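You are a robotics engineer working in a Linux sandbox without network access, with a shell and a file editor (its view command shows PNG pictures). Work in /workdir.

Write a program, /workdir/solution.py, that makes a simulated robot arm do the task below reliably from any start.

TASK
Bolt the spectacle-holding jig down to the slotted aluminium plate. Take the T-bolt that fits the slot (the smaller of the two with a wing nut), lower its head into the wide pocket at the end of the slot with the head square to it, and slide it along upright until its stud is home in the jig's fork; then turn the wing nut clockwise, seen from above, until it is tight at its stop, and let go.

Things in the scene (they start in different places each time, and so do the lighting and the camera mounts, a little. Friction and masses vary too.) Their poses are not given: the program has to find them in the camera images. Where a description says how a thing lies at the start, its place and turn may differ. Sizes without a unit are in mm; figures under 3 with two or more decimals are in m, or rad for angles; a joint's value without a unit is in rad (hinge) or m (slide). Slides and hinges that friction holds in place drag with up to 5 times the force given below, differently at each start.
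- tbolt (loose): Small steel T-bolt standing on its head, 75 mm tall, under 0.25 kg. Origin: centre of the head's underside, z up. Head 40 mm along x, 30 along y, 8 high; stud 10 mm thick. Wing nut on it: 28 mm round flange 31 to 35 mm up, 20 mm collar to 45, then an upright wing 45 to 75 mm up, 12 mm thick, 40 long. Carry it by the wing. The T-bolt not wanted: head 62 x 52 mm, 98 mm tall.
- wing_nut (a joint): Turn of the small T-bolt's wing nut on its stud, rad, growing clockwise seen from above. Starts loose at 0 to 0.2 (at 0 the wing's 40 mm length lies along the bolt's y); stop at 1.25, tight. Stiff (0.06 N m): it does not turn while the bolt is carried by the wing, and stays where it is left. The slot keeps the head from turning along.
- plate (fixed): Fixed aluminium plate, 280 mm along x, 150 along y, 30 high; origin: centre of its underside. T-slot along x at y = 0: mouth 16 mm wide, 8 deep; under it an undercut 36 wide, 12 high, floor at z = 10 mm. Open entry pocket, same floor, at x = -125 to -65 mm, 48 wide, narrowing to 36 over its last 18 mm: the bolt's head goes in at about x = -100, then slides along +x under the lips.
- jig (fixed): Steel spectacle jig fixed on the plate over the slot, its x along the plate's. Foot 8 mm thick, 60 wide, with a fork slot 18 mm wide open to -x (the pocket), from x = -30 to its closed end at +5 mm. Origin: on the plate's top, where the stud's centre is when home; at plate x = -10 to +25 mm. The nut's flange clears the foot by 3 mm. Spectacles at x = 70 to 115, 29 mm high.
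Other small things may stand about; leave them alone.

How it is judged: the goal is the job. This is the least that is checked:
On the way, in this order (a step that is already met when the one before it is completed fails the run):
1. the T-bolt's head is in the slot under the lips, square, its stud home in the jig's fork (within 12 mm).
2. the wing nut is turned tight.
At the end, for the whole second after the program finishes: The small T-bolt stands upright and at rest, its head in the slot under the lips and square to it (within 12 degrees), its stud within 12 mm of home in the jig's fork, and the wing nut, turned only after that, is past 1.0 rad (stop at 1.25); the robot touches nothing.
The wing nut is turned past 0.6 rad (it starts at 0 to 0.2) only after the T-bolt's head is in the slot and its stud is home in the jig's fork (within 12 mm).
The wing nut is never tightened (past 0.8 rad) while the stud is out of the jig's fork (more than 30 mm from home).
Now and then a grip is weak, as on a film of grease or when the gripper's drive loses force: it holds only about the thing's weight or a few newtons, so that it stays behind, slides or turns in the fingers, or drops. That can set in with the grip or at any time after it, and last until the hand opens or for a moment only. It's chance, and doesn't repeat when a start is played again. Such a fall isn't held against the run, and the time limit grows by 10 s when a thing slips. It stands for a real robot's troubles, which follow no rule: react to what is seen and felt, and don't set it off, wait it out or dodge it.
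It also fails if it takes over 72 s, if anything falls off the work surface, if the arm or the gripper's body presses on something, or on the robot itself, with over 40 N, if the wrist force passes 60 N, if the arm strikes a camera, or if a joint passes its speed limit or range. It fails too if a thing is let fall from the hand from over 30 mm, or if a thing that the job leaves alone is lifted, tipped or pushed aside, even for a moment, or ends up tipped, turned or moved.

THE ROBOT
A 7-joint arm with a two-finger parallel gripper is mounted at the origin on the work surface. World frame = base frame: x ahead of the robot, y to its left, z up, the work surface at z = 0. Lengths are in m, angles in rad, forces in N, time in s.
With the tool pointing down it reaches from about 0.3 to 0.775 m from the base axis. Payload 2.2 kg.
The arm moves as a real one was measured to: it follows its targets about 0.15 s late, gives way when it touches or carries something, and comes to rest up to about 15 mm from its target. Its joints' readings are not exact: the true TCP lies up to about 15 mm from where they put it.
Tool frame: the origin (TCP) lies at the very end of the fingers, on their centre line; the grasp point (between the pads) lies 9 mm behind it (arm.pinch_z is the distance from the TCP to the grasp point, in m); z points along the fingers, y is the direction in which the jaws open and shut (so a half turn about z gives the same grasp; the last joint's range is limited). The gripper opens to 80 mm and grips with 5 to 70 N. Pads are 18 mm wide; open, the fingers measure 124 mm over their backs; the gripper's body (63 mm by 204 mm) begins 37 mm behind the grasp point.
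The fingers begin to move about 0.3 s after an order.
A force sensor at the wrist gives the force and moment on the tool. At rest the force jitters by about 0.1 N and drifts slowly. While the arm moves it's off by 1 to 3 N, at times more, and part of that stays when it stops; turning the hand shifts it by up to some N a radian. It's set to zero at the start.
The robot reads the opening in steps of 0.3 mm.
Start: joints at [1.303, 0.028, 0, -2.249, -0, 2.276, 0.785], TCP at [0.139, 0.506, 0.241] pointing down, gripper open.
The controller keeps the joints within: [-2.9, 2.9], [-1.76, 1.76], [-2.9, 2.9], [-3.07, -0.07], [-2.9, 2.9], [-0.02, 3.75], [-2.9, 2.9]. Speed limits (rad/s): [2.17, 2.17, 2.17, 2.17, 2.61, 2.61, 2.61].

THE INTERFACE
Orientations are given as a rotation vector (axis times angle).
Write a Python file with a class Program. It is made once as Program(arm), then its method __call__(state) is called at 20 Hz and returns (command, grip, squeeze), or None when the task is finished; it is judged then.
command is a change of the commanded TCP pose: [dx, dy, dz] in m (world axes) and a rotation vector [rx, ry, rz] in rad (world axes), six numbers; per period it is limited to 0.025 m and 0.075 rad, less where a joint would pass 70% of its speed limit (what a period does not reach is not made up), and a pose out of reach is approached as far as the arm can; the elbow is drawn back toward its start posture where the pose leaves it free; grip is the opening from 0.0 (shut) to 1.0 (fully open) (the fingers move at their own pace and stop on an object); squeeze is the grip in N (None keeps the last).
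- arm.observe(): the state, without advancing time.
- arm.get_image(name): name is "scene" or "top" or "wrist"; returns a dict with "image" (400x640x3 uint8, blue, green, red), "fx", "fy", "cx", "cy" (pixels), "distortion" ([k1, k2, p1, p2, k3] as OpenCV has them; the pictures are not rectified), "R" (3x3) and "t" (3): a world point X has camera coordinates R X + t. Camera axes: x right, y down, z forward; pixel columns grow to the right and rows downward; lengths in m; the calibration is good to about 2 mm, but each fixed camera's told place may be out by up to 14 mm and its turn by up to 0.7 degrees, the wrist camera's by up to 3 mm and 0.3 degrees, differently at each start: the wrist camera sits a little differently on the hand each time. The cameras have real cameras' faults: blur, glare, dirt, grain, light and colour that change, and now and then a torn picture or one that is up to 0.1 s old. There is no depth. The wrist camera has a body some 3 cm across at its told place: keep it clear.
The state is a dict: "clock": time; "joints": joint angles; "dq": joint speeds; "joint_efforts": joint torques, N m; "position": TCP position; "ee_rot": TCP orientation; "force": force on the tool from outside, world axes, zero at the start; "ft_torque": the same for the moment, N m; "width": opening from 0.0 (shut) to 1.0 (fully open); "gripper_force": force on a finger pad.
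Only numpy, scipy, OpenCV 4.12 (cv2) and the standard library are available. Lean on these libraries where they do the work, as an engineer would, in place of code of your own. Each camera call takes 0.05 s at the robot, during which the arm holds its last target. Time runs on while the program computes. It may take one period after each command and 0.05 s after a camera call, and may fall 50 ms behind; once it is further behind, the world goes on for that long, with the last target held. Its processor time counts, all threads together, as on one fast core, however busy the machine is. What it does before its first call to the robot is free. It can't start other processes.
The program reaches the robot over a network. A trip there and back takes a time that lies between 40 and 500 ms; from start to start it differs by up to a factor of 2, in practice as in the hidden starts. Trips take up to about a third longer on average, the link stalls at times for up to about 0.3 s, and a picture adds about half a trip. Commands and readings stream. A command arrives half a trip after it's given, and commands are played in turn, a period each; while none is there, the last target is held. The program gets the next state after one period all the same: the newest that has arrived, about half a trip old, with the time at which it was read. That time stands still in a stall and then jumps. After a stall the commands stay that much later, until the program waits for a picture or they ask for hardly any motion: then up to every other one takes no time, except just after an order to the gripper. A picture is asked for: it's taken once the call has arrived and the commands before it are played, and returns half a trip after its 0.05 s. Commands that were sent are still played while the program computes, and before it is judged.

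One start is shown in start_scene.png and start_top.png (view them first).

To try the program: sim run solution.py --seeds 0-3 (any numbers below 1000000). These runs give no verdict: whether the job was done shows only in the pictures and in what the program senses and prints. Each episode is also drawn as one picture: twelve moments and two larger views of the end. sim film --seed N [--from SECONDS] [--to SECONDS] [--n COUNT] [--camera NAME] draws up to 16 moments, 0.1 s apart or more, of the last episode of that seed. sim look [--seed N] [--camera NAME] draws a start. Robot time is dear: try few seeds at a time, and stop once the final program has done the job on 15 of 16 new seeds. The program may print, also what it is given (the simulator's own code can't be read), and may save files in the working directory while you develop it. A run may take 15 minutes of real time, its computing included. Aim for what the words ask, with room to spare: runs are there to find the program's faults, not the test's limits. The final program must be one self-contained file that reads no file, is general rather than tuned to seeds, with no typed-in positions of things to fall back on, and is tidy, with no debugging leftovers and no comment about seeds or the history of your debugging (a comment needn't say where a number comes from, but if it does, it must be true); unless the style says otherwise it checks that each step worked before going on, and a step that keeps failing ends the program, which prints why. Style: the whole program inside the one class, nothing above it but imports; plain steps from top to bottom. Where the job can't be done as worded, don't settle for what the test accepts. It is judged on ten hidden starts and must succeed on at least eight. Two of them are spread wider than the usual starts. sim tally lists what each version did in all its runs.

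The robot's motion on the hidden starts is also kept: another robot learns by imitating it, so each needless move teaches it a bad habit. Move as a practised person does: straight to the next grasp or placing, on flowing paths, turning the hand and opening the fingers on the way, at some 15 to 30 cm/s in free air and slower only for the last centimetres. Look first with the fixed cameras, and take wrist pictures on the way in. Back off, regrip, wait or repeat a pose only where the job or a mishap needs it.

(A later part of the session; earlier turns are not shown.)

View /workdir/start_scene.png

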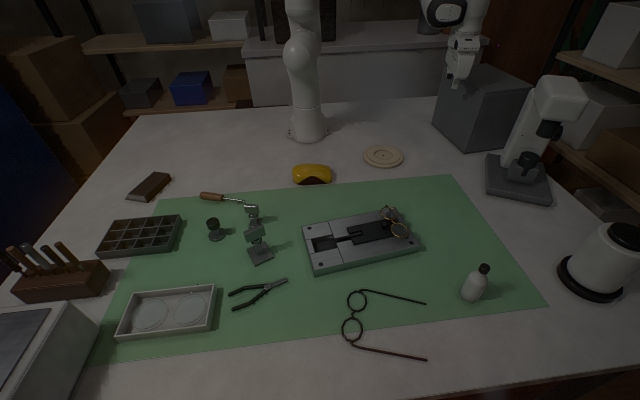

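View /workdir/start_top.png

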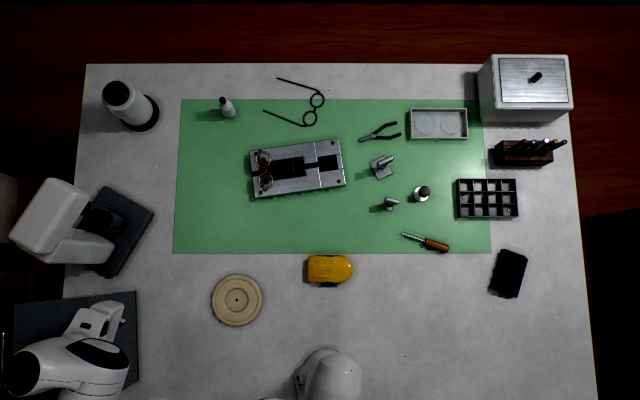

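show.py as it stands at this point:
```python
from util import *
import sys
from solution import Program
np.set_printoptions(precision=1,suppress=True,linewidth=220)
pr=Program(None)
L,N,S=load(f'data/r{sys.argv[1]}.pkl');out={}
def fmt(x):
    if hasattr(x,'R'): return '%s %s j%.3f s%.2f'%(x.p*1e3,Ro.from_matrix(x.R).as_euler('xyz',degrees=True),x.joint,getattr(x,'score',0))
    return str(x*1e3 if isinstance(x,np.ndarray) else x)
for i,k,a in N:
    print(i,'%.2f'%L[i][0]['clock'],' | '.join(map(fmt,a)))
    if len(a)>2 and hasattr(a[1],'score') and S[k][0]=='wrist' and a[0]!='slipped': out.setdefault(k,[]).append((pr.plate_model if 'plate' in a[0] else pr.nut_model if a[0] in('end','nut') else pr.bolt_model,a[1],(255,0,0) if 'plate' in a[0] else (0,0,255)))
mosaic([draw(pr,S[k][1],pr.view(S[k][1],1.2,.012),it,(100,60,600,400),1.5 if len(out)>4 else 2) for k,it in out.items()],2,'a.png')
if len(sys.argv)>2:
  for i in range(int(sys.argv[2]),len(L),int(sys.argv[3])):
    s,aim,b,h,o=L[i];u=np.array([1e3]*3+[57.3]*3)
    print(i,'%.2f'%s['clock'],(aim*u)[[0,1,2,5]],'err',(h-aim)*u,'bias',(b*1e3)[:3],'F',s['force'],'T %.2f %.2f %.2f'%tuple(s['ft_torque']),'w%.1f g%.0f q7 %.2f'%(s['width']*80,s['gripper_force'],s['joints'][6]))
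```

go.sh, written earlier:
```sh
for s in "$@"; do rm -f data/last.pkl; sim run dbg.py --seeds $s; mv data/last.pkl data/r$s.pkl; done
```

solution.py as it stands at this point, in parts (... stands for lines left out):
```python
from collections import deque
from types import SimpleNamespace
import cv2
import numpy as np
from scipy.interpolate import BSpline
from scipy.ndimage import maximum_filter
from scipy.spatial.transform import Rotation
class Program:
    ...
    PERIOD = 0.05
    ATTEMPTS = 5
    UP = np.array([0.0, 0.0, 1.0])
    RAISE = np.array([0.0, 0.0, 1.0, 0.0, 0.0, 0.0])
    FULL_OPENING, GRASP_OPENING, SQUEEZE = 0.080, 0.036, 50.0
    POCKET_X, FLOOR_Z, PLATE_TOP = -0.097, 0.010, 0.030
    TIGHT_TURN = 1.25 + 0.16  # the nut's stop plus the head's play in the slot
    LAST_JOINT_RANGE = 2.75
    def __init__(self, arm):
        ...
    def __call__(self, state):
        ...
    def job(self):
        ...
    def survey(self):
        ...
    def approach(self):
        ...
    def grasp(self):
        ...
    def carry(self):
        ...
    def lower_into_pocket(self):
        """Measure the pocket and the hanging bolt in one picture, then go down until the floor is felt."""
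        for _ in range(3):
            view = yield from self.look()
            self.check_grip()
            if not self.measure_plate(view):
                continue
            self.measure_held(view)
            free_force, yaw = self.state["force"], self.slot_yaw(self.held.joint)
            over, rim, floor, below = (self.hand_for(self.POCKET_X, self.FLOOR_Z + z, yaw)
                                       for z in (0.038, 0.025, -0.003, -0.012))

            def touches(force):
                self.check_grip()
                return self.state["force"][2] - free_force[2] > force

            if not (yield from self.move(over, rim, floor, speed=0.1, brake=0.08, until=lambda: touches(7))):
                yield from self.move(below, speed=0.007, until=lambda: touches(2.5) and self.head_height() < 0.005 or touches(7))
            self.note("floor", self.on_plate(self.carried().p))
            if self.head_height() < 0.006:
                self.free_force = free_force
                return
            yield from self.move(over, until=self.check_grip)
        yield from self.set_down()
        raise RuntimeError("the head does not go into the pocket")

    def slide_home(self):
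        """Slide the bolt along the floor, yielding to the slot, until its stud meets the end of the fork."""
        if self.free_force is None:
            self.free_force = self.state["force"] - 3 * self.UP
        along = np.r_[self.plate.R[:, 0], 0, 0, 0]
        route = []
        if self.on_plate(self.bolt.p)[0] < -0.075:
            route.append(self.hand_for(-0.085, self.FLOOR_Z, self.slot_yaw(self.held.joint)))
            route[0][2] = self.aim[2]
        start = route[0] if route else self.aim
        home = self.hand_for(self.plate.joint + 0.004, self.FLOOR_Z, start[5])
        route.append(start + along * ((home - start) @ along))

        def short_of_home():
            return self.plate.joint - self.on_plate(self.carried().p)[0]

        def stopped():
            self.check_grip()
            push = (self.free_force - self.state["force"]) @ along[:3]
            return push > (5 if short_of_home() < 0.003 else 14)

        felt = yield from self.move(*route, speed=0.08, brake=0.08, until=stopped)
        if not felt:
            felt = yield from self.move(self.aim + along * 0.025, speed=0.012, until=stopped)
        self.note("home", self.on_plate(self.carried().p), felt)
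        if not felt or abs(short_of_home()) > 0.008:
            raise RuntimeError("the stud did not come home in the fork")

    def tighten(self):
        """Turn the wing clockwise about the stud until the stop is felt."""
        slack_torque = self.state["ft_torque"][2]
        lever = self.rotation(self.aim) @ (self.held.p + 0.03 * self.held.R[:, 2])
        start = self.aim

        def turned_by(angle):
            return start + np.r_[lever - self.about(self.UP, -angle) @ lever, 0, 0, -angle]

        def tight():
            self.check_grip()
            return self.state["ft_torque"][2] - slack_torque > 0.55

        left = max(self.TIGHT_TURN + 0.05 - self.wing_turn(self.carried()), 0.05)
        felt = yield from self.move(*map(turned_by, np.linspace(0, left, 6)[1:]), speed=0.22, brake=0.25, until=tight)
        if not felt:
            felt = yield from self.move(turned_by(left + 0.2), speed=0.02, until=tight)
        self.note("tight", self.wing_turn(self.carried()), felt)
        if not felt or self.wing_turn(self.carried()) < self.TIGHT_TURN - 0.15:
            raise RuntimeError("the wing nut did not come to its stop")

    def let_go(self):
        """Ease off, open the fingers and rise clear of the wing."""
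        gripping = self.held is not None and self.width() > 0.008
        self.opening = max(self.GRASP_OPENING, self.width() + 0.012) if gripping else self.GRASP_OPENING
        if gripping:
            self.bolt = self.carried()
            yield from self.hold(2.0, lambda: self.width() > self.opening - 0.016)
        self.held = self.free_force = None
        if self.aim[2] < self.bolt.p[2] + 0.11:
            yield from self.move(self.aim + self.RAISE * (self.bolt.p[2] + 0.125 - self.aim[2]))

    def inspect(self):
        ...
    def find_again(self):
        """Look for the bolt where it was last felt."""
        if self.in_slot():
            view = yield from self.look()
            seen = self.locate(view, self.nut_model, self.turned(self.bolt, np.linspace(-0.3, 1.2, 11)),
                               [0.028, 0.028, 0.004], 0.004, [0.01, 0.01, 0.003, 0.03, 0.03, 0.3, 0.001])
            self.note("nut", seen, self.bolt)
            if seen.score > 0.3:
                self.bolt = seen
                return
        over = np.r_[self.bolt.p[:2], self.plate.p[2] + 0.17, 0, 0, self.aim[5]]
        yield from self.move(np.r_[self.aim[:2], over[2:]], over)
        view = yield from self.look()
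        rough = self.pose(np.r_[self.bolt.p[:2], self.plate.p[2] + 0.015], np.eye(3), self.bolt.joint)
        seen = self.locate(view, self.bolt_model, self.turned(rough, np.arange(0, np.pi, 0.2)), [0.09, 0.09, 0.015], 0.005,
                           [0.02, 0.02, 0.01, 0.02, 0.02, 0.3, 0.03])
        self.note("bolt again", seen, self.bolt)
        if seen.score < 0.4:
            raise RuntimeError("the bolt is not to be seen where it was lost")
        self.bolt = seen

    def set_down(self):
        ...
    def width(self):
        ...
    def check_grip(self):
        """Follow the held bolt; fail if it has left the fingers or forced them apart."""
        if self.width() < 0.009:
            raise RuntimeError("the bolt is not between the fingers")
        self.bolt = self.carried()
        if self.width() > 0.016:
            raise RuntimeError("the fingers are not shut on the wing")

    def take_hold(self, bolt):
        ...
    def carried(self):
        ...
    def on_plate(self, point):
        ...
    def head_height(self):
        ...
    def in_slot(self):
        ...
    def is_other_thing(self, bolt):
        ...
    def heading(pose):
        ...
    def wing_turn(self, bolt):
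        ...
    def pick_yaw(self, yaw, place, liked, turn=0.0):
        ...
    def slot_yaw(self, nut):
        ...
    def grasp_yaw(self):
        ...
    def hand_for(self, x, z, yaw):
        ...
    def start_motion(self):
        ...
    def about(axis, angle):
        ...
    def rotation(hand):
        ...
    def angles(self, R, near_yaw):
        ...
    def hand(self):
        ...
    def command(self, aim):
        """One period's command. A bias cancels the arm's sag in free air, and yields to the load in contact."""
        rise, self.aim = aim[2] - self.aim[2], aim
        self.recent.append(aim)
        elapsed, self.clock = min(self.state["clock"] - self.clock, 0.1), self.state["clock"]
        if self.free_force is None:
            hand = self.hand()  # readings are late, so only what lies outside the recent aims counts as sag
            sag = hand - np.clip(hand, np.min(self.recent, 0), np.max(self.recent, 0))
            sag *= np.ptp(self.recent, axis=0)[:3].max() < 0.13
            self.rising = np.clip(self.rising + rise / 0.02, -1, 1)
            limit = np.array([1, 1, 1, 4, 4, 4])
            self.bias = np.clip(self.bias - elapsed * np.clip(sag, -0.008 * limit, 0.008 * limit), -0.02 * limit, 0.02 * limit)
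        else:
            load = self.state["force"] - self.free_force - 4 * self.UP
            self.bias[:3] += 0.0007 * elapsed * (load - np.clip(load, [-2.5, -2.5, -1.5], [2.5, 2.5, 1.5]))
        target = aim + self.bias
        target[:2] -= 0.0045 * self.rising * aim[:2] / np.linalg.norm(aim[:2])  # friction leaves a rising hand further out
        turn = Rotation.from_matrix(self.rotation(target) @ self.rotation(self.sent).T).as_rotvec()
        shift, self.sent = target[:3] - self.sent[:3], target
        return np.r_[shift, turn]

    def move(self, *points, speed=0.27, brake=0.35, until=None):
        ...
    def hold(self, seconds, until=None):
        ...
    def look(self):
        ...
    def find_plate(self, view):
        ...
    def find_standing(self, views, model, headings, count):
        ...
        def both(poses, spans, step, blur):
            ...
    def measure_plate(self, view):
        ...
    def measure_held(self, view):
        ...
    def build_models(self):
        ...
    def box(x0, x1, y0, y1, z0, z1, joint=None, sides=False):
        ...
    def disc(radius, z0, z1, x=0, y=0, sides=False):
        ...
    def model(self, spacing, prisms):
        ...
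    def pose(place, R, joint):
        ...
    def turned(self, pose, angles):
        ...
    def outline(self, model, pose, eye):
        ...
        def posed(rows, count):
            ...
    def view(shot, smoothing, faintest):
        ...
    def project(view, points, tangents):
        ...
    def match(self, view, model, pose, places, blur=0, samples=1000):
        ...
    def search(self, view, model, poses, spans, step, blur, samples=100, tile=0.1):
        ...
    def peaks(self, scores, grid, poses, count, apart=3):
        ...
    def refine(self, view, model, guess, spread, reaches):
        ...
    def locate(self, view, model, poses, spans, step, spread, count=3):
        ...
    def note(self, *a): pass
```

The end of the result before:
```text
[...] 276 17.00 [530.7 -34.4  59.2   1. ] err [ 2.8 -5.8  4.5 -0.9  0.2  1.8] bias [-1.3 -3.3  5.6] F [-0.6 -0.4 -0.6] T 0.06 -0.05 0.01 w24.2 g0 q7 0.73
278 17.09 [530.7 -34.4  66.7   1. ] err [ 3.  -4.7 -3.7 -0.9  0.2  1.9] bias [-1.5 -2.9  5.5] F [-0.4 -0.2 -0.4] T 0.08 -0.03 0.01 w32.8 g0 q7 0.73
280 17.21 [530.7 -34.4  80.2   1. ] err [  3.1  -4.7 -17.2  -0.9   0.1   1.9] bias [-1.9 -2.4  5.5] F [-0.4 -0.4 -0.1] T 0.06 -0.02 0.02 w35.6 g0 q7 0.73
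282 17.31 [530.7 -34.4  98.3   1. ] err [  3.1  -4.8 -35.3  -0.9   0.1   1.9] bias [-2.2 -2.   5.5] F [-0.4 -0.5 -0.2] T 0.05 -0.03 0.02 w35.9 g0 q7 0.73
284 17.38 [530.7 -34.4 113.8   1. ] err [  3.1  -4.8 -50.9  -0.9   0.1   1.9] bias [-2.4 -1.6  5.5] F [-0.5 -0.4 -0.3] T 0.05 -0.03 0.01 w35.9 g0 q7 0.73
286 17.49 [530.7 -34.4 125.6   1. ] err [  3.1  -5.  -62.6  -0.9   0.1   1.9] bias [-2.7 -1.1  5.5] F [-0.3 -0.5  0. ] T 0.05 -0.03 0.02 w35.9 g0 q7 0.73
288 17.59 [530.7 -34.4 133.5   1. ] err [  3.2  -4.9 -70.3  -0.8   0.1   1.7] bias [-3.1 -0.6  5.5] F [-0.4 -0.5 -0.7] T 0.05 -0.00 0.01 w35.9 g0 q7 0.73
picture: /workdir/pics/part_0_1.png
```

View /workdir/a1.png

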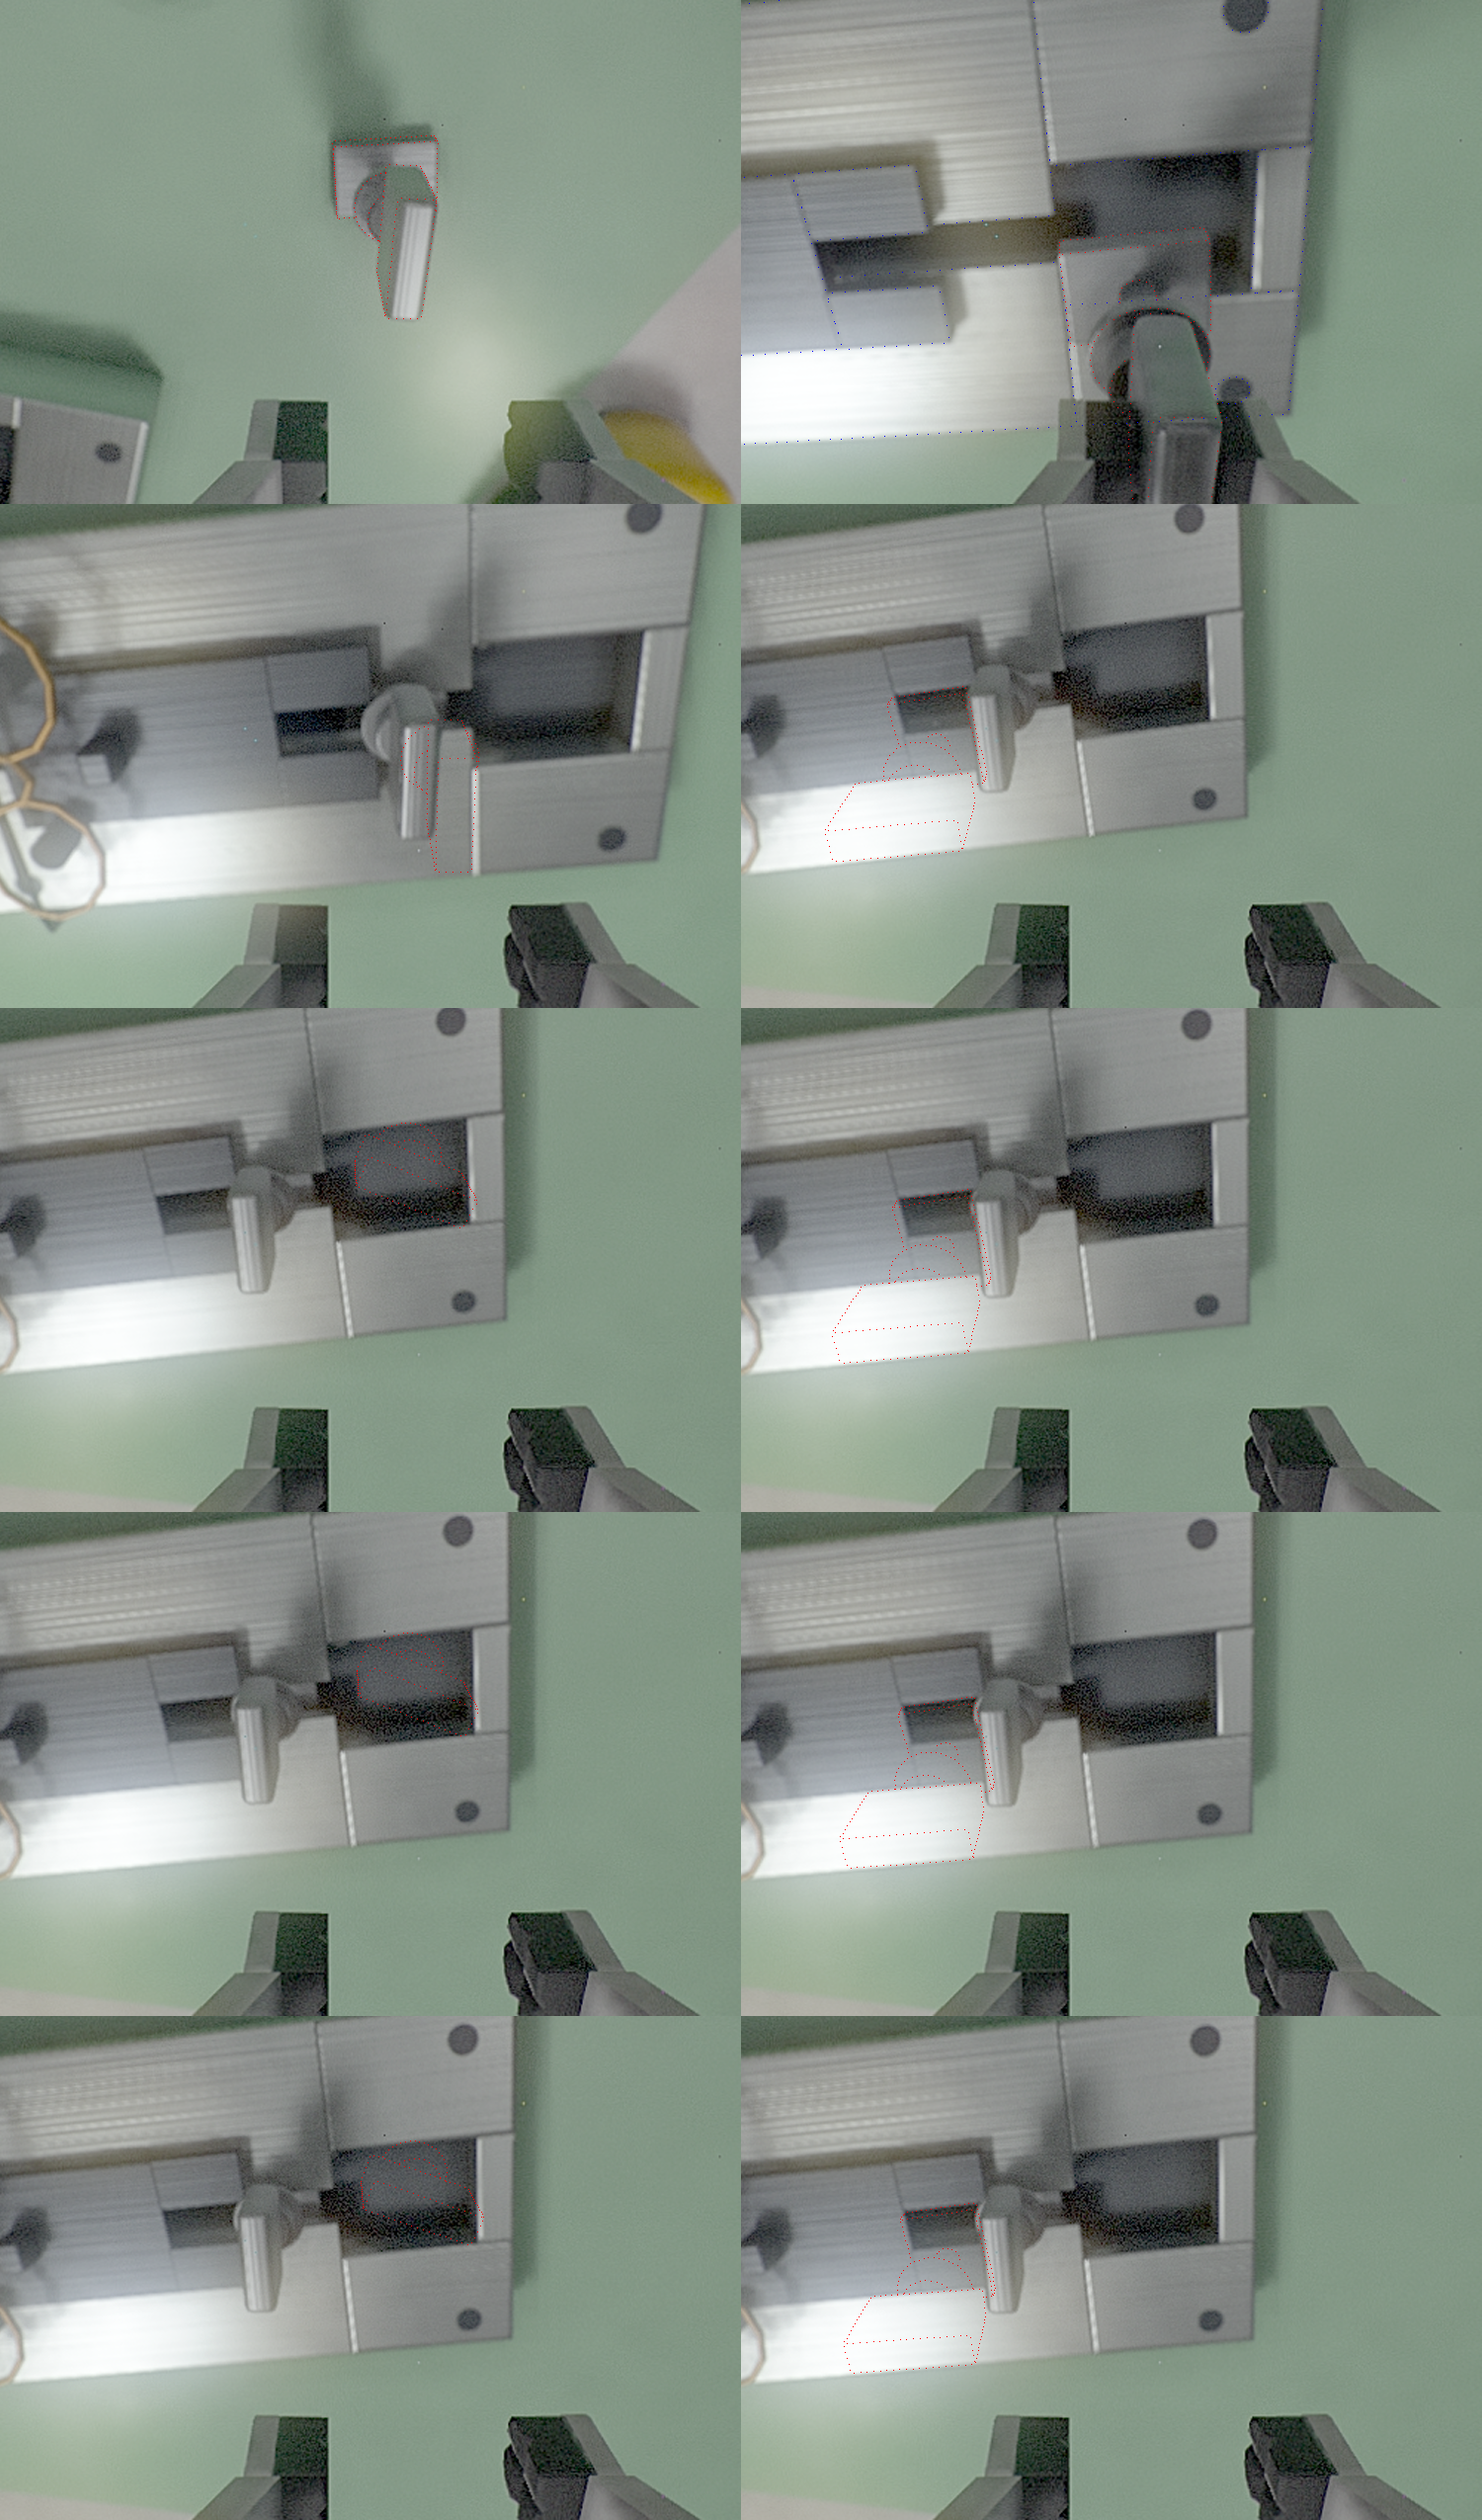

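```bash
cd /workdir; python3 - <<'E'
s=open('solution.py').read()
a=s.index('    def slide_home');b=s.index('    def tighten')
s=s[:a]+'''    def slide_home(self):
        """Slide the bolt along the floor, yielding to the slot, until its stud meets the end of the fork."""
        if self.free_force is None:
            self.free_force = self.state["force"] - 3 * self.UP
        along = np.r_[self.plate.R[:, 0], 0, 0, 0]

        def short_of_home():
            return self.plate.joint - self.on_plate(self.bolt.p)[0]

        def stopped():
            self.check_grip()
            push = (self.free_force - self.state["force"]) @ along[:3]
            return push > (5 if short_of_home() < 0.003 else 16)

        for _ in range(3):
            route = [self.aim]
            if self.on_plate(self.bolt.p)[0] < -0.08:
                route[0] = self.hand_for(-0.09, self.FLOOR_Z, self.slot_yaw(self.held.joint))
                route[0][2] = self.aim[2]
            home = self.hand_for(self.plate.joint + 0.005, self.FLOOR_Z, route[0][5])
            route.append(route[0] + along * ((home - route[0]) @ along))
            felt = yield from self.move(*route, speed=0.055, brake=0.08, until=stopped)
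            if not felt:
                felt = yield from self.move(self.aim + along * 0.025, speed=0.01, until=stopped)
            self.note("home", self.on_plate(self.carried().p), felt)
            if felt and abs(short_of_home()) < 0.008:
                return
            if short_of_home() < 0:
                break
            caught = self.hand_for(self.on_plate(self.bolt.p)[0] - 0.005, self.FLOOR_Z, self.aim[5])
            yield from self.move(self.aim + along * ((caught - self.aim) @ along))
            yield from self.hold(0.8, self.check_grip)
        raise RuntimeError("the stud did not come home in the fork")

'''+s[b:]
s=s.replace('''            self.bolt = self.carried()
            yield from self.hold(2.0, lambda: self.width() > self.opening - 0.016)
''','''            yield from self.hold(2.0, lambda: self.width() > self.opening - 0.018)
            self.bolt = self.carried()
''')
s=s.replace('''self.free_force - 4 * self.UP
''','''self.free_force - 3.5 * self.UP
            self.bias[:3] -= 0.6 * elapsed * self.on_plate(self.bolt.p)[1] * self.plate.R[:, 1]
''')
s=s.replace("(0.038, 0.025, -0.003, -0.012)","(0.038, 0.025, -0.004, -0.014)")
s=s.replace("[0.028, 0.028, 0.004], 0.004, [0.01, 0.01, 0.003, 0.03","[0.04, 0.04, 0.004], 0.004, [0.01, 0.01, 0.003, 0.03")
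open('solution.py','w').write(s)
E
S="1 6 7 8 10 12 13 14 15 16 17 18"; sh go.sh $S | grep -v -e '1 run' -e printed -e drawn; for s in $S; do echo == $s; python3 show.py $s | grep -v survey; cp a.png a$s.png; done
```

```text
seed 1: ran (22.28 s, 1.25 s of it while the program computed)
  peaks (forces smoothed over 0.04 s; joint_speed as a share of its limit): {'wrist_N': 17.04, 'joint_speed': 0.35}
    Done: the T-bolt is home and tight.
seed 6: ran (23.29 s, 1.18 s of it while the program computed)
  peaks (forces smoothed over 0.04 s; joint_speed as a share of its limit): {'wrist_N': 15.08, 'joint_speed': 0.35}
    Done: the T-bolt is home and tight.
seed 7: ran (21.86 s, 1.13 s of it while the program computed)
  peaks (forces smoothed over 0.04 s; joint_speed as a share of its limit): {'wrist_N': 15.85, 'joint_speed': 0.51}
    Done: the T-bolt is home and tight.
seed 8: ran (23.51 s, 1.13 s of it while the program computed)
  peaks (forces smoothed over 0.04 s; joint_speed as a share of its limit): {'wrist_N': 19.73, 'joint_speed': 0.52}
    Done: the T-bolt is home and tight.
seed 10: ran (20.04 s, 1.06 s of it while the program computed)
  peaks (forces smoothed over 0.04 s; joint_speed as a share of its limit): {'wrist_N': 15.15, 'joint_speed': 0.47}
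    Done: the T-bolt is home and tight.
seed 12: ran (20.97 s, 1.27 s of it while the program computed)
  peaks (forces smoothed over 0.04 s; joint_speed as a share of its limit): {'wrist_N': 14.06, 'joint_speed': 0.35}
    Done: the T-bolt is home and tight.
seed 13: ran (20.63 s, 1.29 s of it while the program computed)
  peaks (forces smoothed over 0.04 s; joint_speed as a share of its limit): {'wrist_N': 9.45, 'joint_speed': 0.35}
    Done: the T-bolt is home and tight.
seed 14: ran (22.11 s, 1.27 s of it while the program computed)
  peaks (forces smoothed over 0.04 s; joint_speed as a share of its limit): {'wrist_N': 14.9, 'joint_speed': 0.35}
    Done: the T-bolt is home and tight.
seed 15: ran (22.61 s, 1.04 s of it while the program computed)
  peaks (forces smoothed over 0.04 s; joint_speed as a share of its limit): {'wrist_N': 14.12, 'joint_speed': 0.48}
    Done: the T-bolt is home and tight.
seed 16: ran (22.02 s, 1.17 s of it while the program computed)
  peaks (forces smoothed over 0.04 s; joint_speed as a share of its limit): {'wrist_N': 14.39, 'joint_speed': 0.35}
    Done: the T-bolt is home and tight.
seed 17: ran (23.04 s, 1.18 s of it while the program computed)
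  peaks (forces smoothed over 0.04 s; joint_speed as a share of its limit): {'wrist_N': 17.04, 'joint_speed': 0.35}
    Done: the T-bolt is home and tight.
seed 18: ran (22.46 s, 1.31 s of it while the program computed)
  peaks (forces smoothed over 0.04 s; joint_speed as a share of its limit): {'wrist_N': 13.88, 'joint_speed': 0.35}
    Done: the T-bolt is home and tight.
== 1
80 5.74 bolt | [ 491.3 -115.2    0.4] [-0.4  0.2 33. ] j0.104 s0.74 | [ 493. -105.    0.] [ 0.   0.  33.8] j0.100 s0.49
121 8.37 held | [ 1.1  2.4 55.7] [179.3  -0.1 -95.9] j0.104 s0.00 | [  1.4   1.1   0.7  10.1  -5.7 -24. ]
166 10.61 plate | [562.1 169.8   4.1] [ -0.1   0.3 104.1] j0.002 s0.55 | [555.7 171.6   0.4] [ -0.    0.  105.8] j0.002 s0.00
166 10.61 inhand | [575.8  83.7  49.3] [ -0.5  -0.5 105.4] j0.102 s0.51 | [576.8  79.9  48.1] [ -0.1  -0.5 105.5] j0.104 s0.00
166 10.61 slipped | [577.   84.2  51. ] [ -0.9  -0.4 105.5] j0.105 s0.50 | [576.8  79.9  48.1] [ -0.1  -0.5 105.5] j0.104 s0.00
193 12.63 floor | [-97.6   0.    8.7]
262 16.09 home | [ 2.2 -0.   9.2] | True
312 18.59 tight | 1.4487805485316823 | True
346 20.30 end | [564.2 169.3  16.9] [-2.   1.8 28.9] j0.102 s0.50 | [560.4 177.3  12.4] [-1.8  2.6 23.6] j0.102 s0.00 | 1.414557846319567
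== 6
91 6.08 bolt | [ 561.7 -159.5    4.8] [-0.3  0.  -4.3] j0.005 s0.68 | [ 564. -157.    0.] [0. 0. 0.] j0.100 s0.47
129 8.40 held | [ 1.7  0.8 56.4] [179.   -0.  -90.3] j0.005 s0.00 | [ 0.9  0.6  1.4 13.  -0.2  3.6]
180 10.97 plate | [540.5 197.1   4.9] [ 0.2 -0.3 84.2] j0.023 s0.54 | [530.5 200.8   4.8] [-0.  0. 86.] j0.007 s0.00
180 10.97 inhand | [519.6 106.8  54.2] [-0.  -0.4 84.5] j0.003 s0.46 | [520.3 105.5  52.7] [ 0.  -0.1 84.4] j0.005 s0.00
180 10.97 slipped | [518.9 106.8  52.7] [-0.2 -0.7 84.6] j0.000 s0.48 | [520.3 105.5  52.7] [ 0.  -0.1 84.4] j0.005 s0.00
209 13.06 floor | [-97.7   1.2  10.9]
284 16.81 home | [28.6  0.1 11.1] | True
336 19.41 tight | 1.4373898514595866 | True
374 21.30 end | [540.  223.7  15.2] [-1.6 -0.3 -1. ] j0.003 s0.53 | [544.2 228.4  17.1] [-1.2  0.4 -2.1] j0.003 s0.00 | 1.4887249274802639
== 7
74 5.28 bolt | [ 505.4 -200.     1.9] [ -0.1   0.3 141.3] j0.036 s0.79 | [ 503. -190.    0.] [  0.    0.  146.2] j0.100 s0.52
115 7.86 held | [-2.5 -1.3 60.2] [-179.4    0.   -92. ] j0.036 s0.00 | [ 2.7  0.2 -0.7 12.2 -4.8 -5. ]
155 9.88 plate | [507.   56.4   2.1] [ 0.1  1.4 80.1] j0.001 s0.51 | [501.9  53.1   1.9] [-0.  0. 81.] j0.003 s0.00
155 9.88 inhand | [481.4 -43.4  54.9] [ 0.9  0.7 82. ] j0.034 s0.49 | [479.8 -42.5  51.6] [ 0.7  0.3 82.1] j0.036 s0.00
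155 9.88 slipped | [477.8 -42.7  49.4] [ 4.7 -1.2 82. ] j0.030 s0.49 | [479.8 -42.5  51.6] [ 0.7  0.3 82.1] j0.036 s0.00
190 12.32 floor | [-97.3  -0.9  10.4]
242 14.92 home | [ 1.6 -3.7 12.5] | True
301 17.87 tight | 1.4612574911886027 | True
338 19.72 end | [510.   57.8  11.9] [-1.  -2.7 -9.3] j0.034 s0.57 | [509.3  61.1  14.3] [-1.1 -1.8 -5.3] j0.034 s0.00 | 1.5954991260004225
== 8
74 5.37 bolt | [ 467.9 -214.5    2. ] [  0.1  -0.3 176.1] j0.048 s0.69 | [ 480. -210.    0.] [  0.    0.  168.8] j0.100 s0.46
121 8.46 held | [-0.  -1.3 53.3] [-179.7    0.   -92.8] j0.048 s0.00 | [ 0.8 -0.3 -1.7  2.3 -4.9  5. ]
166 10.72 plate | [466.9  96.9   3.1] [-0.3  0.4 98.7] j0.021 s0.55 | [463.4  91.    2. ] [-0.  -0.  99.5] j0.016 s0.00
166 10.72 inhand | [475.8  -4.8  52.2] [  0.3   0.4 100.1] j0.051 s0.54 | [476.3  -4.4  51.3] [  0.2   0.1 100.4] j0.048 s0.00
166 10.72 slipped | [474.2  -5.4  49. ] [  0.1   0.5 100.1] j0.072 s0.53 | [476.3  -4.4  51.3] [  0.2   0.1 100.4] j0.048 s0.00
209 13.67 floor | [-97.7  -2.5   8.6]
279 17.18 home | [22.7  1.7  9.4] | True
330 19.73 tight | 1.440089416676712 | True
366 21.50 end | [463.  120.1  10.5] [-0.6 -1.2 13.6] j0.051 s0.57 | [462.5 125.9  12.1] [-0.5 -0.8 15.7] j0.051 s0.00 | 1.537830808659942
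== 10
68 4.80 bolt | [ 417.9 -141.6   -1.6] [-0.3  0.  29.8] j0.159 s0.77 | [ 418. -128.    0.] [ 0.   0.  33.8] j0.100 s0.44
113 7.67 held | [ 1.  -2.4 54. ] [179.5  -0.1  80.9] j0.159 s0.00 | [ 2.5 -0.6 -1.   5.6 -3.8  3.8]
155 9.78 plate | [552.  175.9   2.8] [-1.   0.5 77.2] j0.008 s0.46 | [545.5 176.5  -1.6] [ 0.  -0.  77.9] j0.007 s0.00
155 9.78 inhand | [518.5  83.   51. ] [-0.5 -0.3 77.1] j0.158 s0.56 | [519.2  82.3  46.7] [-0.6 -0.3 77. ] j0.159 s0.00
155 9.78 slipped | [518.6  82.9  50.9] [-0.6 -0.2 77.2] j0.152 s0.55 | [519.2  82.3  46.7] [-0.6 -0.3 77. ] j0.159 s0.00
178 11.61 floor | [-96.2  -0.   10.4]
226 14.01 home | [ 9.5 -2.5 12. ] | True
277 16.56 tight | 1.4543820452509946 | True
310 18.22 end | [548.5 183.4  13.9] [-1.4  0.5  1.2] j0.158 s0.63 | [550.3 185.6  15.5] [-1.6 -0.1  0. ] j0.158 s0.00 | 1.4849808375510436
== 12
73 5.47 bolt | [ 413.9 -114.     1.8] [-0.4  0.1 69.6] j0.167 s0.76 | [ 420. -105.    0.] [ 0.   0.  67.5] j0.100 s0.38
115 8.28 held | [-0.8  2.1 55.3] [179.6  -0.1 -99.5] j0.167 s0.00 | [ 1.7  0.6  0.3  9.6 -5.6 -9.7]
151 10.07 plate | [593.  105.7   5.6] [-0.1  0.6 77.7] j0.002 s0.52 | [587.  107.    1.8] [ 0.  -0.  78.6] j0.005 s0.00
151 10.07 inhand | [564.1  14.2  49.2] [-0.5 -0.4 80.3] j0.163 s0.53 | [562.2  12.7  46.8] [-0.2 -0.5 80.1] j0.167 s0.00
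151 10.07 slipped | [564.5  14.4  51.8] [ 5.1 -0.7 80.3] j0.152 s0.47 | [562.2  12.7  46.8] [-0.2 -0.5 80.1] j0.167 s0.00
175 11.96 floor | [-95.4   0.2   9.9]
230 14.72 home | [ 3.3 -1.4 11.2] | True
280 17.23 tight | 1.4460197319955224 | True
314 18.88 end | [591.5 105.2  16.6] [-1.8 -0.4  2.6] j0.163 s0.67 | [592.2 110.7  17.2] [-1.9  1.4  1.1] j0.163 s0.00 | 1.4737230325828656
== 13
79 5.67 bolt | [ 591.4 -152.1    5.4] [-0.5  0.3 76.7] j0.128 s0.72 | [ 597. -137.    0.] [ 0.   0.  78.8] j0.100 s0.37
125 8.41 held | [-1.2  1.1 55.6] [179.2  -0.1 -97.3] j0.128 s0.00 | [ 2.1 -0.   0.6  5.   2.7  0.1]
156 9.97 plate | [609.6  56.6   5.5] [-0.5  0.5 80.4] j-0.007 s0.56 | [604.9  55.8   5.4] [ 0.  -0.  81.6] j0.007 s0.00
156 9.97 inhand | [590.  -39.4  49.5] [-1.1 -0.2 81.9] j0.122 s0.51 | [589.9 -38.9  50. ] [-0.7 -0.3 81.6] j0.128 s0.00
156 9.97 slipped | [590.4 -39.5  50. ] [-1.2 -0.1 81.9] j0.125 s0.51 | [589.9 -38.9  50. ] [-0.7 -0.3 81.6] j0.128 s0.00
183 11.94 floor | [-97.4   4.3   8.8]
230 14.30 home | [-5.3 -1.1  9.3] | True
282 16.90 tight | 1.4481054738434194 | True
318 18.68 end | [605.2  52.4  11.9] [-2.1  0.1  3.3] j0.122 s0.62 | [607.4  54.7  14.8] [-2.   1.1  0.8] j0.122 s0.00 | 1.4676462092365854
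== 14
76 5.67 bolt | [ 571.5 -136.9    2.4] [-0.5  0.2 85.3] j0.143 s0.78 | [ 573. -120.    0.] [ 0.  0. 90.] j0.100 s0.47
124 8.63 held | [-2.1  2.3 55.5] [179.5  -0.1 -98.2] j0.143 s0.00 | [ 2.9  0.8  0.5 13.3 -3.1 -1.8]
161 10.48 plate | [556.5 167.4   3.6] [  0.3   0.5 101.1] j0.014 s0.51 | [546.9 166.8   2.4] [  0.    0.  102.8] j0.012 s0.00
161 10.48 inhand | [563.8  76.   49.4] [ -0.7  -0.2 102.9] j0.121 s0.54 | [563.1  74.6  46.7] [ -1.   -0.3 102.6] j0.143 s0.00
161 10.48 slipped | [563.7  75.9  49.4] [ -0.5  -0.2 102.9] j0.122 s0.54 | [563.1  74.6  46.7] [ -1.   -0.3 102.6] j0.143 s0.00
187 12.49 floor | [-96.7   0.   10.5]
252 15.72 home | [14.8  2.  11.8] | True
304 18.34 tight | 1.4542276278939374 | True
338 20.02 end | [554.8 181.2  17.1] [-1.2 -0.7 24.7] j0.121 s0.64 | [553.2 186.   14.8] [-1.5  1.3 21.6] j0.121 s0.00 | 1.4553322525998575
== 15
79 5.62 bolt | [ 496.8 -282.6    4.2] [ -0.    0.2 138.2] j0.166 s0.71 | [ 500. -270.    0.] [  0.   0. 135.] j0.100 s0.44
130 8.75 held | [-1.5 -2.8 59.6] [-179.6    0.1  -99.5] j0.166 s0.00 | [ 3.1 -1.9 -1.4 10.5 -0.8 26.4]
177 11.07 plate | [544.9  85.6   4.8] [ 0.4  0.1 73.1] j0.011 s0.52 | [538.3  80.    4.2] [ 0.   0.  74.5] j0.010 s0.00
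177 11.07 inhand | [505.2 -11.2  51.9] [ 0.3  0.2 74.6] j0.167 s0.52 | [508.  -11.1  53.5] [ 0.1  0.5 74.5] j0.166 s0.00
177 11.07 slipped | [506.  -11.7  54.3] [ 1.1  0.6 74.6] j0.161 s0.54 | [508.  -11.1  53.5] [ 0.1  0.5 74.5] j0.166 s0.00
218 14.02 floor | [-97.1  -0.4   7. ]
271 16.64 home | [12.6  1.5  7.3] | True
318 19.01 tight | 1.433661209222383 | True
351 20.67 end | [550.   93.7  15.4] [-0.1 -1.3  0.4] j0.167 s0.66 | [549.7  99.8  12. ] [ 0.2 -1.  -2.6] j0.167 s0.00 | 1.4354039849023257
== 16
80 5.73 bolt | [ 479.1 -166.5    3.4] [   0.1   -0.3 -115.7] j0.065 s0.72 | [ 485. -160.    0.] [   0.     0.  -123.8] j0.100 s0.33
126 8.60 held | [-0.6  2.1 55.1] [-180.     0.    86.3] j0.065 s0.00 | [  1.1   0.8   0.1   7.9  -7.4 -12.1]
166 10.60 plate | [617.3 157.3   5.8] [-0.3  0.8 83.5] j0.012 s0.57 | [610.2 155.2   3.4] [ 0.   0.  84.8] j0.010 s0.00
166 10.60 inhand | [597.6  63.   53.1] [  1.4   0.5 -93.8] j0.058 s0.53 | [596.1  60.9  51.3] [  1.1   0.8 -93.7] j0.065 s0.00
166 10.60 slipped | [597.9  62.9  53.6] [  1.5   0.3 -93.8] j0.062 s0.53 | [596.1  60.9  51.3] [  1.1   0.8 -93.7] j0.065 s0.00
190 12.58 floor | [-95.   -2.9   9.7]
252 15.68 home | [13.3 -1.1 11.7] | True
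304 18.28 tight | 1.4462131857961509 | True
339 20.01 end | [620.4 167.9  21. ] [   1.3    0.8 -177. ] j0.058 s0.58 | [618.9 175.2  16.6] [   2.1   -0.2 -179.3] j0.058 s0.00 | 1.4621603832831827
== 17
100 6.58 bolt | [ 619.  -364.     2.4] [   0.3   -0.6 -165.1] j0.108 s0.69 | [ 615. -348.    0.] [   0.     0.  -168.8] j0.100 s0.56
140 9.08 held | [-0.3  1.1 55.4] [-179.1    0.1   83.8] j0.108 s0.00 | [ 1.1 -0.9  0.4  7.8  8.5 13.1]
191 11.63 plate | [613.5  18.    5.7] [-0.3  0.4 83.9] j-0.002 s0.52 | [606.8  17.5   2.4] [ 0.  -0.  85.3] j-0.002 s0.00
191 11.63 inhand | [594.  -75.4  54.4] [  0.4   0.4 -96.2] j0.109 s0.45 | [594.6 -76.8  49.8] [ -0.1   0.1 -96.2] j0.108 s0.00
191 11.63 slipped | [594.1 -75.3  54.2] [  0.8   0.5 -96.2] j0.107 s0.46 | [594.6 -76.8  49.8] [ -0.1   0.1 -96.2] j0.108 s0.00
222 13.73 floor | [-98.4   0.8   8.4]
289 17.08 home | [-0.2  1.6  9.4] | True
336 19.46 tight | 1.4354737886165914 | True
370 21.12 end | [606.9  17.    9.1] [   2.    -1.5 -168.4] j0.109 s0.53 | [611.3  22.5  15.5] [   2.    -1.2 -175.4] j0.109 s0.00 | 1.3705860266824608
== 18
88 6.13 bolt | [ 484.3 -200.9    3.5] [-0.5  0.3  0.9] j0.086 s0.74 | [ 492. -188.    0.] [ 0.   0.  11.3] j0.100 s0.48
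132 8.95 held | [ 1.7  2.  54. ] [178.8  -0.1 -94.9] j0.086 s0.00 | [ 1.4  0.5 -0.9 10.5 -7.9  0.4]
179 11.31 plate | [632.9 124.2   5.5] [-0.4  0.7 74.4] j0.024 s0.54 | [628.5 124.1   3.5] [ 0.   0.  75.3] j0.005 s0.00
179 11.31 inhand | [595.5  35.8  49.9] [-0.4 -0.6 73.3] j0.098 s0.43 | [598.   32.9  51.8] [-0.4 -0.5 73.2] j0.086 s0.00
179 11.31 slipped | [597.6  35.1  54.2] [-0.3 -0.4 73.4] j0.081 s0.42 | [598.   32.9  51.8] [-0.4 -0.5 73.2] j0.086 s0.00
207 13.31 floor | [-96.9  -0.2   6.5]
273 16.61 home | [25.5  2.4  8.4] | True
322 19.06 tight | 1.4502763559265854 | True
354 20.63 end | [639.2 147.8  19.1] [-2.8 -0.1 -3.5] j0.098 s0.64 | [640.6 153.2  13.5] [-2.4  1.4 -5.7] j0.098 s0.00 | 1.4575078346550663
```

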